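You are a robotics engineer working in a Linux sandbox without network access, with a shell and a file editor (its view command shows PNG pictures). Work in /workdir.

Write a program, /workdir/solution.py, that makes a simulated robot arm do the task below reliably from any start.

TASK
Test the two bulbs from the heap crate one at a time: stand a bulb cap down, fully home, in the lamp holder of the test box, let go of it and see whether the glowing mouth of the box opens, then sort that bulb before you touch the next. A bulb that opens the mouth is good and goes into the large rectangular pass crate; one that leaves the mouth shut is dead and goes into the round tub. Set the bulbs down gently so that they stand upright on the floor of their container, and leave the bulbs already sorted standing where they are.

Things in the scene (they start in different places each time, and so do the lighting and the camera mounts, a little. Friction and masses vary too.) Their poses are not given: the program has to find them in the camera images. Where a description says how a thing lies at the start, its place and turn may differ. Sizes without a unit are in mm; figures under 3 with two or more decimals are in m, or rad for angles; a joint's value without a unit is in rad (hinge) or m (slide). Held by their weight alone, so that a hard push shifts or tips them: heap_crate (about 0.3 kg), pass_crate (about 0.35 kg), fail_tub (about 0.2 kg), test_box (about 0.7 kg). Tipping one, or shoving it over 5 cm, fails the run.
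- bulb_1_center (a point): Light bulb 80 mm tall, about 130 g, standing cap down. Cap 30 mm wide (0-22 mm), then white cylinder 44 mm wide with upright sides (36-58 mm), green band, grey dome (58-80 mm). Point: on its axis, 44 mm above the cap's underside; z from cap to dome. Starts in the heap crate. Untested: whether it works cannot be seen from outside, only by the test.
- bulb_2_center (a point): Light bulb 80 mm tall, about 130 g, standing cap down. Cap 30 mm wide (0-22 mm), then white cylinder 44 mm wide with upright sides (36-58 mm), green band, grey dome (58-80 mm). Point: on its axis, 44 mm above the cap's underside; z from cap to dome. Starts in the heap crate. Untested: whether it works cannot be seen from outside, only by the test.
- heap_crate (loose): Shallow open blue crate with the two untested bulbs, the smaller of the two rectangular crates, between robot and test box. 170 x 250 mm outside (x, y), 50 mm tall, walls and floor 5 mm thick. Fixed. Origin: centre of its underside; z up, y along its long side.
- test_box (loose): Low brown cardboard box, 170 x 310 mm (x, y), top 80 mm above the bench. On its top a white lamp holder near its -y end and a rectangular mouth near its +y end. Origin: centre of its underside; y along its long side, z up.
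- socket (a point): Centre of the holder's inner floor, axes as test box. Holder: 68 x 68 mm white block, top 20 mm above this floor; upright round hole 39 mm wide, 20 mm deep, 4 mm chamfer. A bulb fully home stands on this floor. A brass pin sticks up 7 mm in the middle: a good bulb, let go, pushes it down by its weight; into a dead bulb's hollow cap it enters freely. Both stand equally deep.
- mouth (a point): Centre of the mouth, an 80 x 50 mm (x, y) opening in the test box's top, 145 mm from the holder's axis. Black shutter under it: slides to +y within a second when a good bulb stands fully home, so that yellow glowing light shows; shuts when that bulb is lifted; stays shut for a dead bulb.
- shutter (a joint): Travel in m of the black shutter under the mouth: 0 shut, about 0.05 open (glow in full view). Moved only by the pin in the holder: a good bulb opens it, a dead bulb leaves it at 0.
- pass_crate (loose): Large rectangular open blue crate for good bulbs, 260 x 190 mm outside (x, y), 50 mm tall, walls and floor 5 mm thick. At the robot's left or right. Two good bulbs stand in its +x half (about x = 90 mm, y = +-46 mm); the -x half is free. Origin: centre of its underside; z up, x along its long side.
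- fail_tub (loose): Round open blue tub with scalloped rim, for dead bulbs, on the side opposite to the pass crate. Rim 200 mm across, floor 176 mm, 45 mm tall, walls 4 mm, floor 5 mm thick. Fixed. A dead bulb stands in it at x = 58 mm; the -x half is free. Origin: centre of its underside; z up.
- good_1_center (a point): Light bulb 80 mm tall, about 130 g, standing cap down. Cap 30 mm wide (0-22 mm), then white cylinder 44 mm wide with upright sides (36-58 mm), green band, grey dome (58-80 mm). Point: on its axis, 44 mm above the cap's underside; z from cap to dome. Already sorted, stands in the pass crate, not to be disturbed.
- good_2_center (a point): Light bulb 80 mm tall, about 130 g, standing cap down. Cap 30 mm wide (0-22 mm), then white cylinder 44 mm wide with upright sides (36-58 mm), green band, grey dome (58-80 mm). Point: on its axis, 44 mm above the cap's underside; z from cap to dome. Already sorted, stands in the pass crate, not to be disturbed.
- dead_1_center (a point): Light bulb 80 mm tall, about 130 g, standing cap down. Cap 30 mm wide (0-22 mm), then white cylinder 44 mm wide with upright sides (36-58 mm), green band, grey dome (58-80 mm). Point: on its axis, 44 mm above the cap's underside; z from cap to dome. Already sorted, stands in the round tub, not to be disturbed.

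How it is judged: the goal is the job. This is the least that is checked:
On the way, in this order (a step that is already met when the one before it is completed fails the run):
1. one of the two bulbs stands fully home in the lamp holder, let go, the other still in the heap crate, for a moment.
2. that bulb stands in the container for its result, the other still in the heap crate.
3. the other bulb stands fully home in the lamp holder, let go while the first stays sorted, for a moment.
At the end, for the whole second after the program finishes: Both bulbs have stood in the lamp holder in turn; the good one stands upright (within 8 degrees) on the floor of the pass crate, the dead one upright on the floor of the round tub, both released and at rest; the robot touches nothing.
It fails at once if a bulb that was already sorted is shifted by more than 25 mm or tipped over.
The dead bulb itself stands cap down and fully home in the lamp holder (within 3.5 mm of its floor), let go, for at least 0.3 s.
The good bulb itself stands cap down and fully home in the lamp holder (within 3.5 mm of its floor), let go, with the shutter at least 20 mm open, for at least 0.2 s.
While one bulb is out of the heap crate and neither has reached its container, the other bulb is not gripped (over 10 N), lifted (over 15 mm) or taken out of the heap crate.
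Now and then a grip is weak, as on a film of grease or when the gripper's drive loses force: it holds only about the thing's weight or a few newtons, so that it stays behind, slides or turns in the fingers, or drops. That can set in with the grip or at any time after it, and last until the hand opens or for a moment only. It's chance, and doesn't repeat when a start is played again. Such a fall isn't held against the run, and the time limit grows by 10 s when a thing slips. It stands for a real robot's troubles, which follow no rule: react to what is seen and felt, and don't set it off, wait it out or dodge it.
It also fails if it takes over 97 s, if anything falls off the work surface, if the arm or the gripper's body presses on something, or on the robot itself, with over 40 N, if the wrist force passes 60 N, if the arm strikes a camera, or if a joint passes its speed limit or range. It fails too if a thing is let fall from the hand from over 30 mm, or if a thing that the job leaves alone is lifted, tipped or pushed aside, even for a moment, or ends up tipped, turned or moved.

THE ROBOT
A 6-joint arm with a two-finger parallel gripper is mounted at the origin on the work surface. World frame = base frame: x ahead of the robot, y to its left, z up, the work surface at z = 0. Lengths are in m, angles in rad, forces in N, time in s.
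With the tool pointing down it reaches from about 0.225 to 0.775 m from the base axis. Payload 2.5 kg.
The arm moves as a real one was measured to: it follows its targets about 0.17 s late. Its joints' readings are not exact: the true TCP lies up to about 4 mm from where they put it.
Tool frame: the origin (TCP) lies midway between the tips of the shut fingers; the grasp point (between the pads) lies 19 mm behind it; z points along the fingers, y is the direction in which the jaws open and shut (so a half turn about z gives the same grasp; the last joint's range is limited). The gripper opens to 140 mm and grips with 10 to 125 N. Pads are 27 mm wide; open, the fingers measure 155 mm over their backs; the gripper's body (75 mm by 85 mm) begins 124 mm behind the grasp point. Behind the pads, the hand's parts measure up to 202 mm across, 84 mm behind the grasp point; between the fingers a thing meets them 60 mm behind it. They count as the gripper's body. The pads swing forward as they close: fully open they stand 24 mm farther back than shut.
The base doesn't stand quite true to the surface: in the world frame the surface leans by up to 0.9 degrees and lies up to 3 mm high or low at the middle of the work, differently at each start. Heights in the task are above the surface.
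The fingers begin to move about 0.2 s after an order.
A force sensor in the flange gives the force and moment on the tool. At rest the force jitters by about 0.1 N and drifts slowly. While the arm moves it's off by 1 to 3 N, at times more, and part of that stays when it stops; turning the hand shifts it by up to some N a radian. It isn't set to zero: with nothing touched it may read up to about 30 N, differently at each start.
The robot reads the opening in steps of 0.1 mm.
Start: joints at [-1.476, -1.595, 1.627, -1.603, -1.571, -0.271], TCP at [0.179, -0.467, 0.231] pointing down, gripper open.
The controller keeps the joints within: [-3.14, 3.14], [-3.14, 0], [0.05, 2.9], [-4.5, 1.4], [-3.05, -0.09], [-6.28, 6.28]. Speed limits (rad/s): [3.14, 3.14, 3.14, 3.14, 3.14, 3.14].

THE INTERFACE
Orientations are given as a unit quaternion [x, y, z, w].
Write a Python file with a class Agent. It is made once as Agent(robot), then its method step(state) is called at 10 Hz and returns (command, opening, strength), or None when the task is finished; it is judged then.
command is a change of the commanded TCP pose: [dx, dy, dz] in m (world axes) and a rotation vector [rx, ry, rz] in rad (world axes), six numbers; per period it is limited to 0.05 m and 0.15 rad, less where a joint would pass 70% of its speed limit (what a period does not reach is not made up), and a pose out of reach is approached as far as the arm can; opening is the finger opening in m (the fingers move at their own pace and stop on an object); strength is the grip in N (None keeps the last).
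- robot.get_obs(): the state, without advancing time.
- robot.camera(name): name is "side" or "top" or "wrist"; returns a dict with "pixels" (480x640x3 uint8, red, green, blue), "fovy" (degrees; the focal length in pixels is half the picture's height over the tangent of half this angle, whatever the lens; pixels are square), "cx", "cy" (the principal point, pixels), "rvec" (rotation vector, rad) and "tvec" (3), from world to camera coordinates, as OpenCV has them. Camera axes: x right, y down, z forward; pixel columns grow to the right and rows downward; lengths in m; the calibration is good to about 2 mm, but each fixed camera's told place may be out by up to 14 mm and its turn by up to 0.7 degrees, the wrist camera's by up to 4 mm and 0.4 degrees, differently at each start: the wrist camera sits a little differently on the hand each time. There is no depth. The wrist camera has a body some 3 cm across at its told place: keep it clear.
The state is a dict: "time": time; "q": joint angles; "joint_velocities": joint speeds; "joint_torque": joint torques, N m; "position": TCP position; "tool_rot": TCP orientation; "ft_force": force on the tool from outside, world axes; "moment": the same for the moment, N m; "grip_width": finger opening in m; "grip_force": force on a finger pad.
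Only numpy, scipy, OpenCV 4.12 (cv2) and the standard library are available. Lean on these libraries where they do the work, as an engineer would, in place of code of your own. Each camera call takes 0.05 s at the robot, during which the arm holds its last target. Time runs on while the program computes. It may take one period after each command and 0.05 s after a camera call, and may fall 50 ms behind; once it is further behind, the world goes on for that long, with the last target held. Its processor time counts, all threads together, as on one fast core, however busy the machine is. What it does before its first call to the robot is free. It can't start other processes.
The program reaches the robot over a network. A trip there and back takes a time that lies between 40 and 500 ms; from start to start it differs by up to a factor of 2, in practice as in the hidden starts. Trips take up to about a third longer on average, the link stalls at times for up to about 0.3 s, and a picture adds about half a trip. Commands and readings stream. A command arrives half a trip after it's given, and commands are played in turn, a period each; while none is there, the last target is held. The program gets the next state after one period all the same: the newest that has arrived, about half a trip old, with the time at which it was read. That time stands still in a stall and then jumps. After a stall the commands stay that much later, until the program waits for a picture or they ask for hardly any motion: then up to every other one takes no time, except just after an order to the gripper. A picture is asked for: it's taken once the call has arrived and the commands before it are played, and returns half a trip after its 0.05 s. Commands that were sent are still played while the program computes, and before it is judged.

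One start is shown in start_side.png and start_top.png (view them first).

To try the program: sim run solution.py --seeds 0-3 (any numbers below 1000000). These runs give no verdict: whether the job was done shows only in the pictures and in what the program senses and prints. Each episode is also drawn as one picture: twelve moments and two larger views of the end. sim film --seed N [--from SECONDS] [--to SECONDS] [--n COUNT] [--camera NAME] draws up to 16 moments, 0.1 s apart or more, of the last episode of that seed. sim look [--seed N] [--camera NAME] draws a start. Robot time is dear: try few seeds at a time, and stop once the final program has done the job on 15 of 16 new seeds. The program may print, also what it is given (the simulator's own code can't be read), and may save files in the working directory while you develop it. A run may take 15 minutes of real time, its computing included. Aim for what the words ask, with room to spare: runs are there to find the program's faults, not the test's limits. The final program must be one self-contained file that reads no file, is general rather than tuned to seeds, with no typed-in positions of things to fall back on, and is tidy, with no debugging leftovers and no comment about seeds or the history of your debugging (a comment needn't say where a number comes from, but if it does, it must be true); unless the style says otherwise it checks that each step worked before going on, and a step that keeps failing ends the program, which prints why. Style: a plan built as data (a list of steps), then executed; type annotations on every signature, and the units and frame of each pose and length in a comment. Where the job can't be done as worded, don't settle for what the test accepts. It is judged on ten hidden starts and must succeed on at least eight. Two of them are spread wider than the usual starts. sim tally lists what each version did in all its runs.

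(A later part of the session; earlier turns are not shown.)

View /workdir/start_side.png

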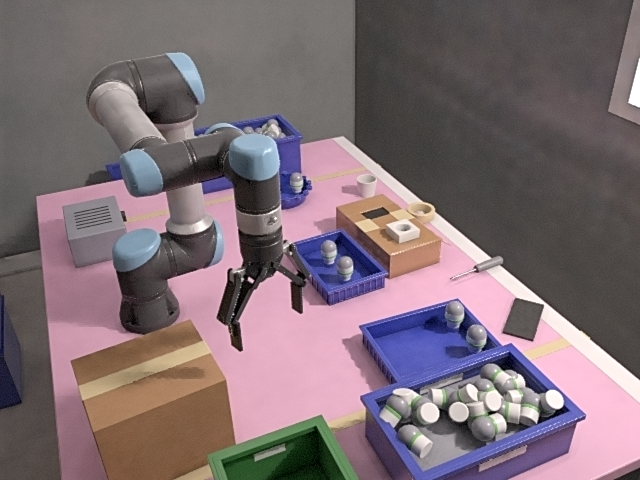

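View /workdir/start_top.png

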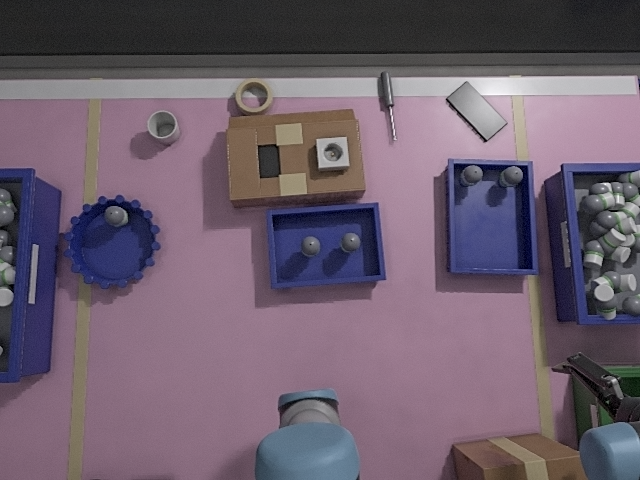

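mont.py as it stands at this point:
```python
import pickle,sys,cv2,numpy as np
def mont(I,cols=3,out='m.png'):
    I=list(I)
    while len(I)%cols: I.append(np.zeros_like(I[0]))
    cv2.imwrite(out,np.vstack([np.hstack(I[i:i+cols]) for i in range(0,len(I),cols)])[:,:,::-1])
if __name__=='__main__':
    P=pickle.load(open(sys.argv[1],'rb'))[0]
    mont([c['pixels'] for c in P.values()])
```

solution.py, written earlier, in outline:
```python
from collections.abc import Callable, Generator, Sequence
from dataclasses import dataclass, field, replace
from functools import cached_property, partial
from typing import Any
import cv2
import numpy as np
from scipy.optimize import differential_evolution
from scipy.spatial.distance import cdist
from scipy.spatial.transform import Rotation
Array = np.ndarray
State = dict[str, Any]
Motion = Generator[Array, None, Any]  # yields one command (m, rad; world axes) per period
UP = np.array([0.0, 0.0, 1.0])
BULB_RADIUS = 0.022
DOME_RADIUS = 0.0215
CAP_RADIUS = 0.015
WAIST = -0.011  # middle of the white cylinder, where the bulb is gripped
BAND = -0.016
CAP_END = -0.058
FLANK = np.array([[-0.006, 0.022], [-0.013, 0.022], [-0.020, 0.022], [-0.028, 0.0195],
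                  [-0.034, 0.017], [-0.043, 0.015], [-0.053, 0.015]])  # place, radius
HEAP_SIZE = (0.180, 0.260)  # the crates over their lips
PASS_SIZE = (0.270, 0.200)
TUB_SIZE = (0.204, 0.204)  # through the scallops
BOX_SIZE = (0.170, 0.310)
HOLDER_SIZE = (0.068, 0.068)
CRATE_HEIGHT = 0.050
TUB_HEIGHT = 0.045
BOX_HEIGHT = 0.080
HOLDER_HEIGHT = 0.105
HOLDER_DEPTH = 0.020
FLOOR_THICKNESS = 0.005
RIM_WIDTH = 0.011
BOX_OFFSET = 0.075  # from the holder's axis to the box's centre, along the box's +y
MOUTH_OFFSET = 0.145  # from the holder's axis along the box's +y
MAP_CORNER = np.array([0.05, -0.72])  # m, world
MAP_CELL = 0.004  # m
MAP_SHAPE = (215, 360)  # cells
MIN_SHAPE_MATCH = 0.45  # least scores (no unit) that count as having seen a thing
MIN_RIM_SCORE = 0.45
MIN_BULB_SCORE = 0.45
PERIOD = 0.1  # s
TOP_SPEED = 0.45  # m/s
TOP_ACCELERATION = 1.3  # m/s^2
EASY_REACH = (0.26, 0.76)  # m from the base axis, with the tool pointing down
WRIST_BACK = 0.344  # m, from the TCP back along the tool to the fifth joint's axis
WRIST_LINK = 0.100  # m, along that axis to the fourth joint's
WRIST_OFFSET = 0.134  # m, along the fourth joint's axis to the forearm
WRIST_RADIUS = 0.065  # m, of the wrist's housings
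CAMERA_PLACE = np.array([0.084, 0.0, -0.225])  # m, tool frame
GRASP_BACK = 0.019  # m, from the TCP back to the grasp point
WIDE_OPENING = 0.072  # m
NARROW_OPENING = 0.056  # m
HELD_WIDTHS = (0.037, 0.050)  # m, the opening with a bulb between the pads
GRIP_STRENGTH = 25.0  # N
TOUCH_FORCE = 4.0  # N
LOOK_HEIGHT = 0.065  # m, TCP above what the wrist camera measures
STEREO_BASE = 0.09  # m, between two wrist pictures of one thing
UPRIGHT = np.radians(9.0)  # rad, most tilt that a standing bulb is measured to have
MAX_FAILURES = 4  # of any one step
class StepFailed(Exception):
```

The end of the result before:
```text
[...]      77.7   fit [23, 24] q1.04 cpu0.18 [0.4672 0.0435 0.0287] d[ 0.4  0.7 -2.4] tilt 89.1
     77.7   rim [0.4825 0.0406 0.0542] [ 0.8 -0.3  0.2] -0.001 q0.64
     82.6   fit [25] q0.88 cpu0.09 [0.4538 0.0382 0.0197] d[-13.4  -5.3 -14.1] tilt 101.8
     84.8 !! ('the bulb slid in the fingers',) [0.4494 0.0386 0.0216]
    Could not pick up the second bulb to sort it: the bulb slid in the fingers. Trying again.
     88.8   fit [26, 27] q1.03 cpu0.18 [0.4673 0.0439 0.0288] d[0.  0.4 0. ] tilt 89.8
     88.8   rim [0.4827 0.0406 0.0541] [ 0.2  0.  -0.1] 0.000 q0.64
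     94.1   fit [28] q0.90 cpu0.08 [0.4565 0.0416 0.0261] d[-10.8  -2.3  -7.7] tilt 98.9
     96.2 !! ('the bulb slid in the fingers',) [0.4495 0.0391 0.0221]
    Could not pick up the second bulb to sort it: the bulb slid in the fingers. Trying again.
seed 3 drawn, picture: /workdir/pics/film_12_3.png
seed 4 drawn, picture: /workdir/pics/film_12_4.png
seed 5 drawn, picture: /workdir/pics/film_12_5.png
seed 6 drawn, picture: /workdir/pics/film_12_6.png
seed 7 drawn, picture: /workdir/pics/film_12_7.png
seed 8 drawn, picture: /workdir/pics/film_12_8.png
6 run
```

```bash
cd /workdir; ls d; sim film --seed 3 --from 42.5 --to 47.5 --n 8 --camera wrist; sim film --seed 8 --from 67 --to 73 --n 8 --camera wrist;  sim film --seed 4 --from 64 --to 96 --n 16 --camera wrist; sim film --seed 6 --from 37 --to 51 --n 8 --camera wrist; python3 -c "
import pickle
from mont import mont
A=pickle.load(open('d/r_93905.pkl','rb'));B=pickle.load(open('d/r_56930.pkl','rb'))
mont([A['pics'][i]['pixels'] for i in (12,14,18)]+[B['pics'][i]['pixels'] for i in (8,10,14)])"
```

View /workdir/m.png

```text
p0.pkl
p1.pkl
p2.pkl
r_28960.pkl
r_56930.pkl
r_93905.pkl
picture: /workdir/pics/part_0_3.png
picture: /workdir/pics/part_1_8.png
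picture: /workdir/pics/part_2_4.png
picture: /workdir/pics/part_3_6.png
```

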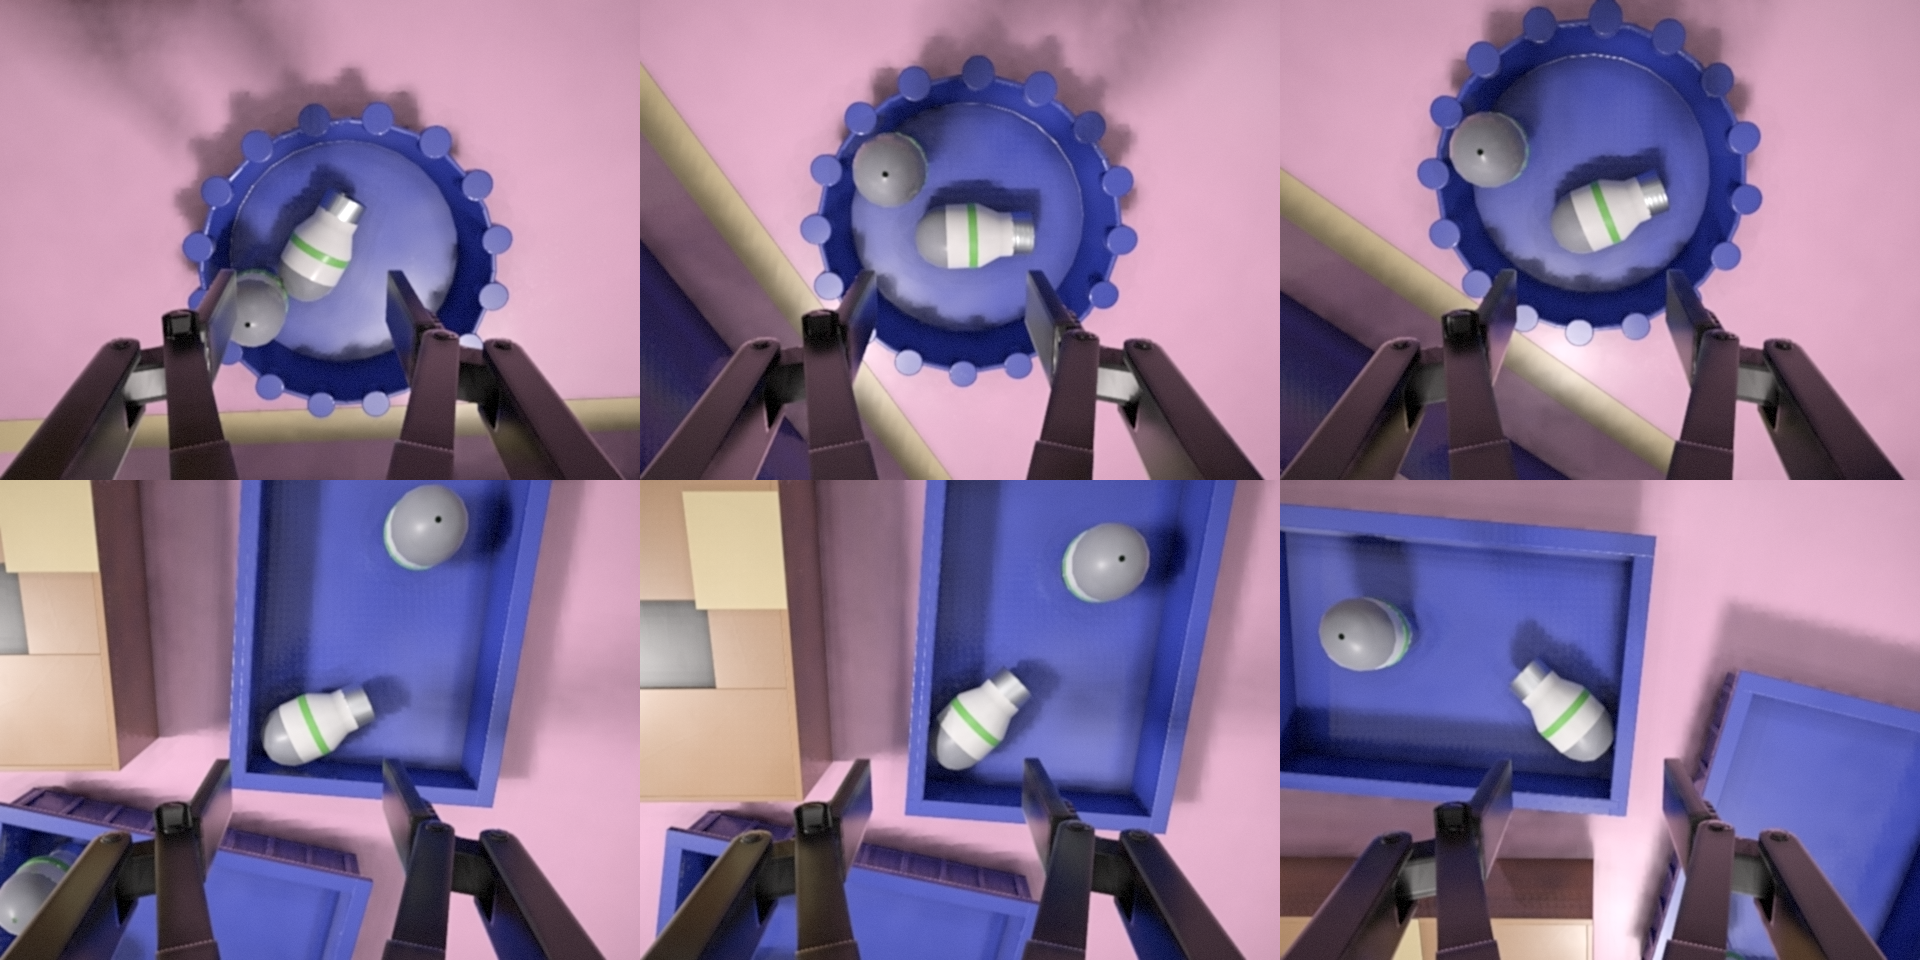

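View /workdir/pics/part_0_3.png

View /workdir/pics/part_1_8.png

View /workdir/pics/part_2_4.png

View /workdir/pics/part_3_6.png

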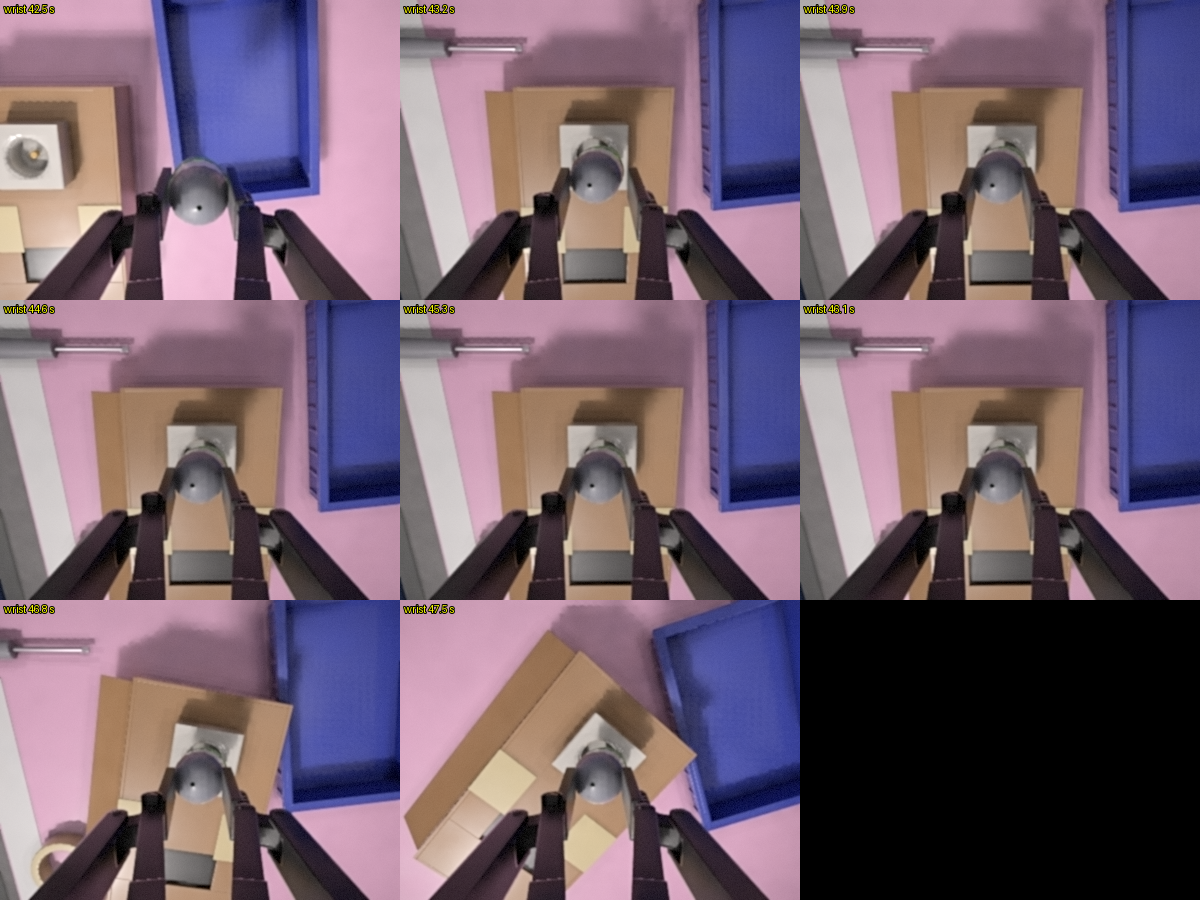

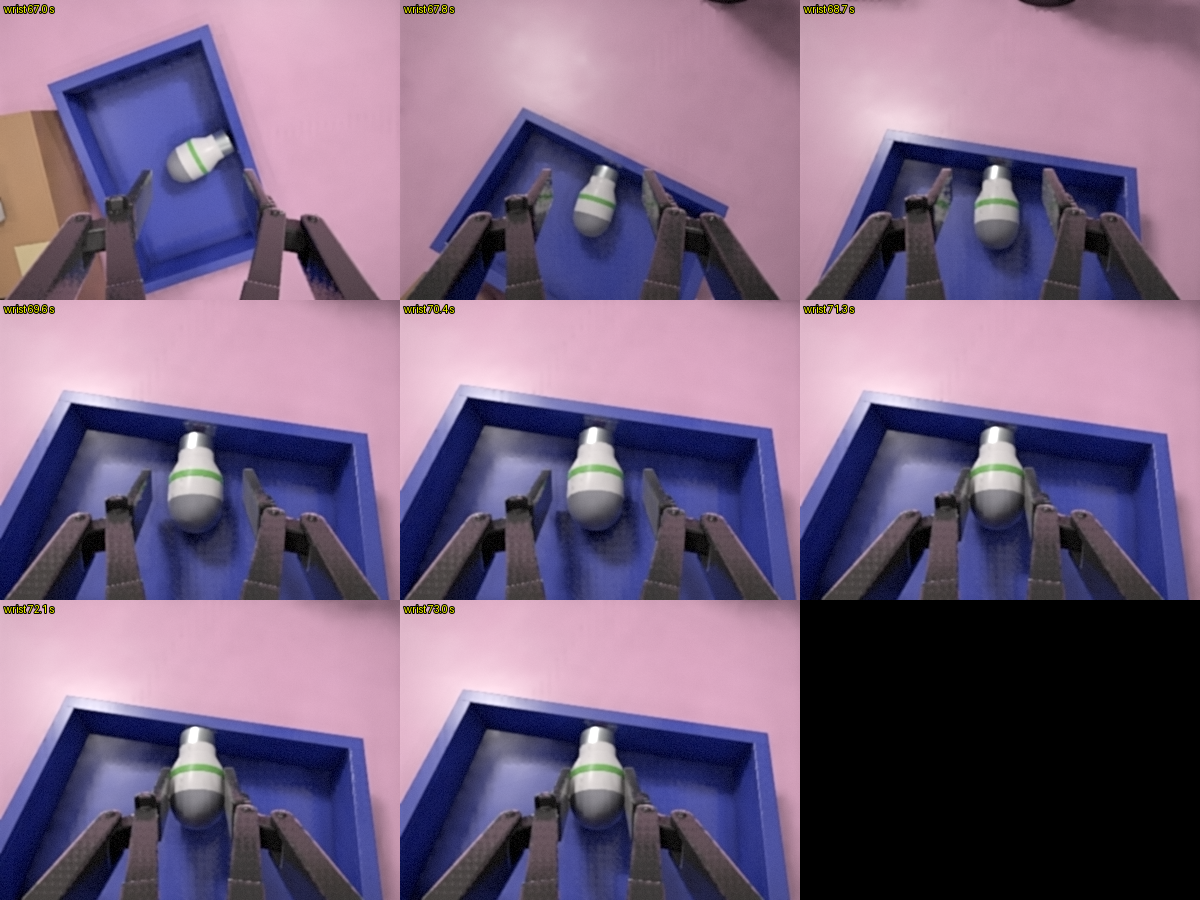

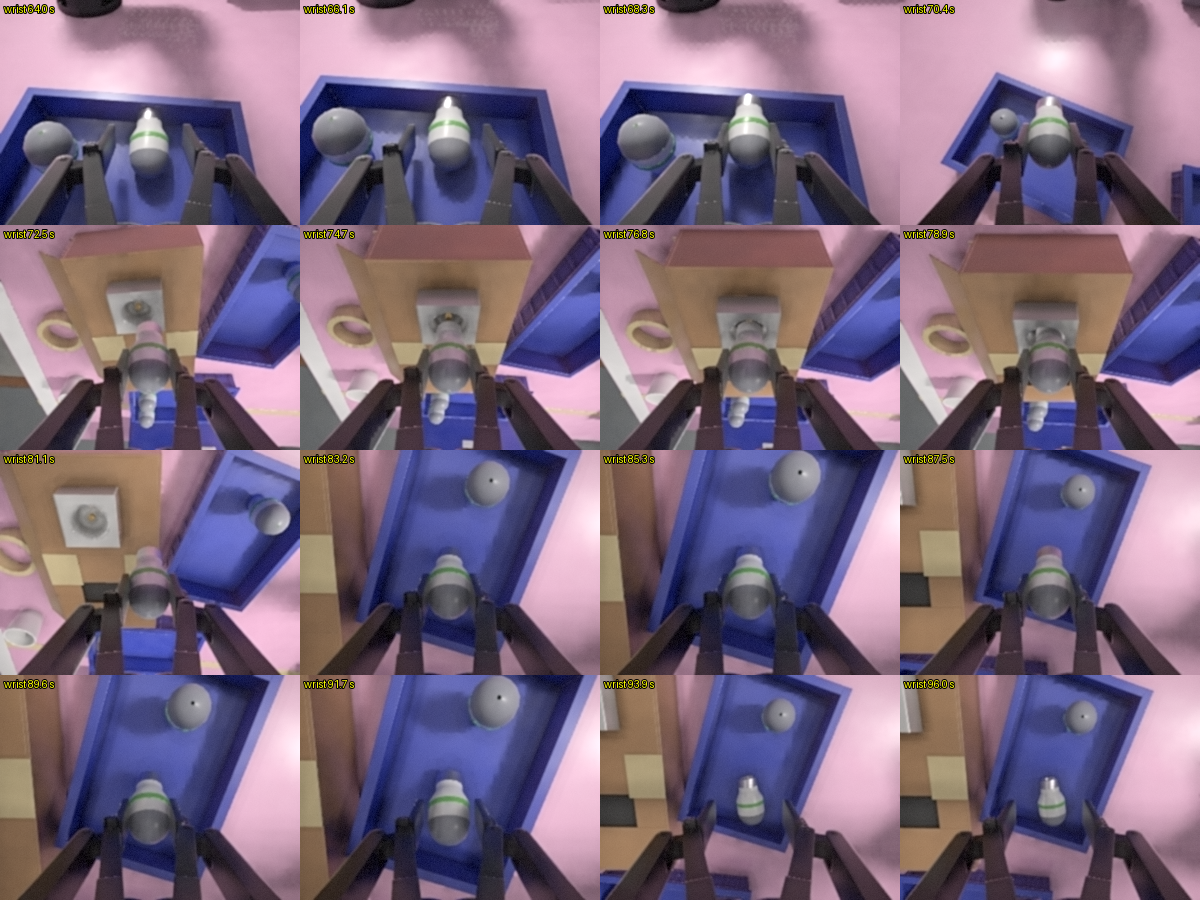

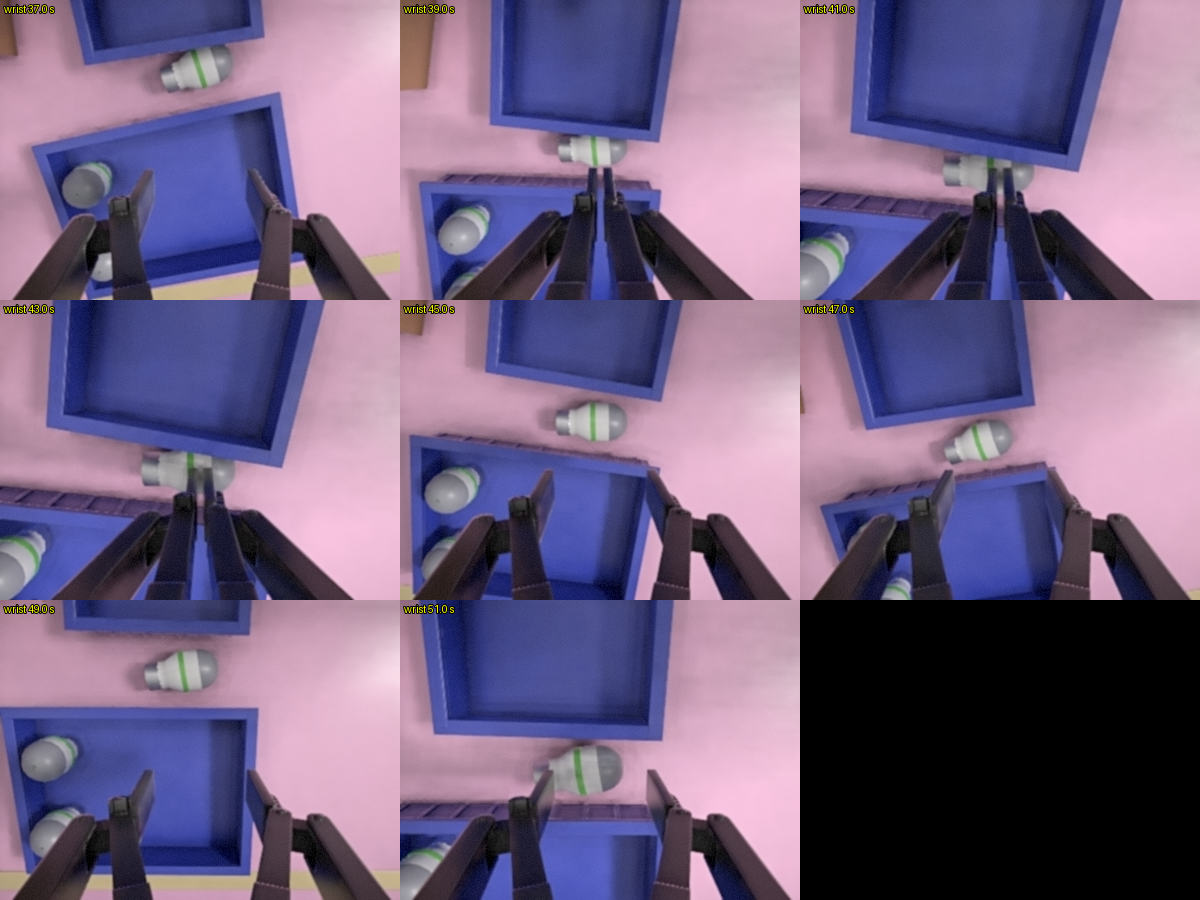

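```bash
cd /workdir; cat > t4.py <<'E'
import pickle,numpy as np,solution as S
from solution import *
from mont import mont
np.set_printoptions(precision=4,suppress=True)
I=[]
for f in ('93905','56930'):
    D=pickle.load(open(f'd/r_{f}.pkl','rb'));n=0
    for idx,g,a,r in D['fits']:
        if r and r[1][2]<.5:
            p=BulbPose(*r);v=View(D['pics'][idx[1]])
            q=fit_bulb([v],p,(.01,.01,.03),.2);print(idx,(q.centre-p.centre)*1e3,np.degrees(angle_between(p.axis,q.axis)))
            e=unit(v.origin-p.centre);s=unit(np.cross(p.axis,e));print('  facing',p.axis@e)
            gg=(np.indices((600,600))-300)/6000
            im=sample(v.rgb,v.project(p.at(-.02)-gg[0][...,None]*p.axis+gg[1][...,None]*s)).clip(0,255).astype(np.uint8)
            im[::60,::3]=(255,255,0);im[::3,::60]=(255,255,0);im[::4,[168,432]]=(255,0,0)
            n+=1
            if n<4:I.append(im)
mont(I)
E
python3 t4.py
```

View /workdir/m.png

```text
[11, 12] [ 0.5586  2.6096 -7.5001] 0.7016365862399337
  facing -0.23363441620702677
[13, 14] [-0.2458  0.7436 -1.8195] 0.3881762826262751
  facing 0.00041221690398829635
[15, 16] [0.8949 1.0022 0.7787] 8.401579292327877
  facing -0.1415273026451852
[17, 18] [ 0.8309  1.233  -1.1509] 4.859959201435929
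  facing -0.08032065188352738
[19, 20] [ 0.8841  1.3633 -1.8661] 5.458369326873843
  facing -0.09018319399614347
[21, 22] [1.1548 1.1606 1.0238] 10.101455172602954
  facing -0.1700720420991855
[23, 24] [-0.1647  0.6974 -2.4001] 0.47447317739312117
  facing 7.666156957446996e-05
[25, 26] [ 1.3286  1.0555 -0.3121] 5.332099992292126
  facing -0.08799730143200293
[7, 8] [ 1.457   0.6928 -2.2298] 6.657441425629767
  facing -0.11143019416741383
[9, 10] [1.409  0.2066 0.9957] 7.362660005942936
  facing -0.12341575210184458
[11, 12] [1.6509 0.3519 0.3921] 7.61530147628459
  facing -0.1272742295766937
[13, 14] [-0.0133  1.1848  1.5337] 6.781147398696178
  facing -0.1139632934259475
[15, 16] [ 1.0437  0.8832 -0.9341] 8.387747313160425
  facing -0.14242327412073685
[17, 18] [1.8199 0.3518 0.4149] 7.3906357044048745
  facing -0.12293728414730823
[19, 20] [1.4259 0.8261 1.2729] 9.127687816355673
  facing -0.15346309911528513
[21, 22] [ 0.8896  1.0881 -2.0053] 7.010293655558031
  facing -0.11837373673765034
```

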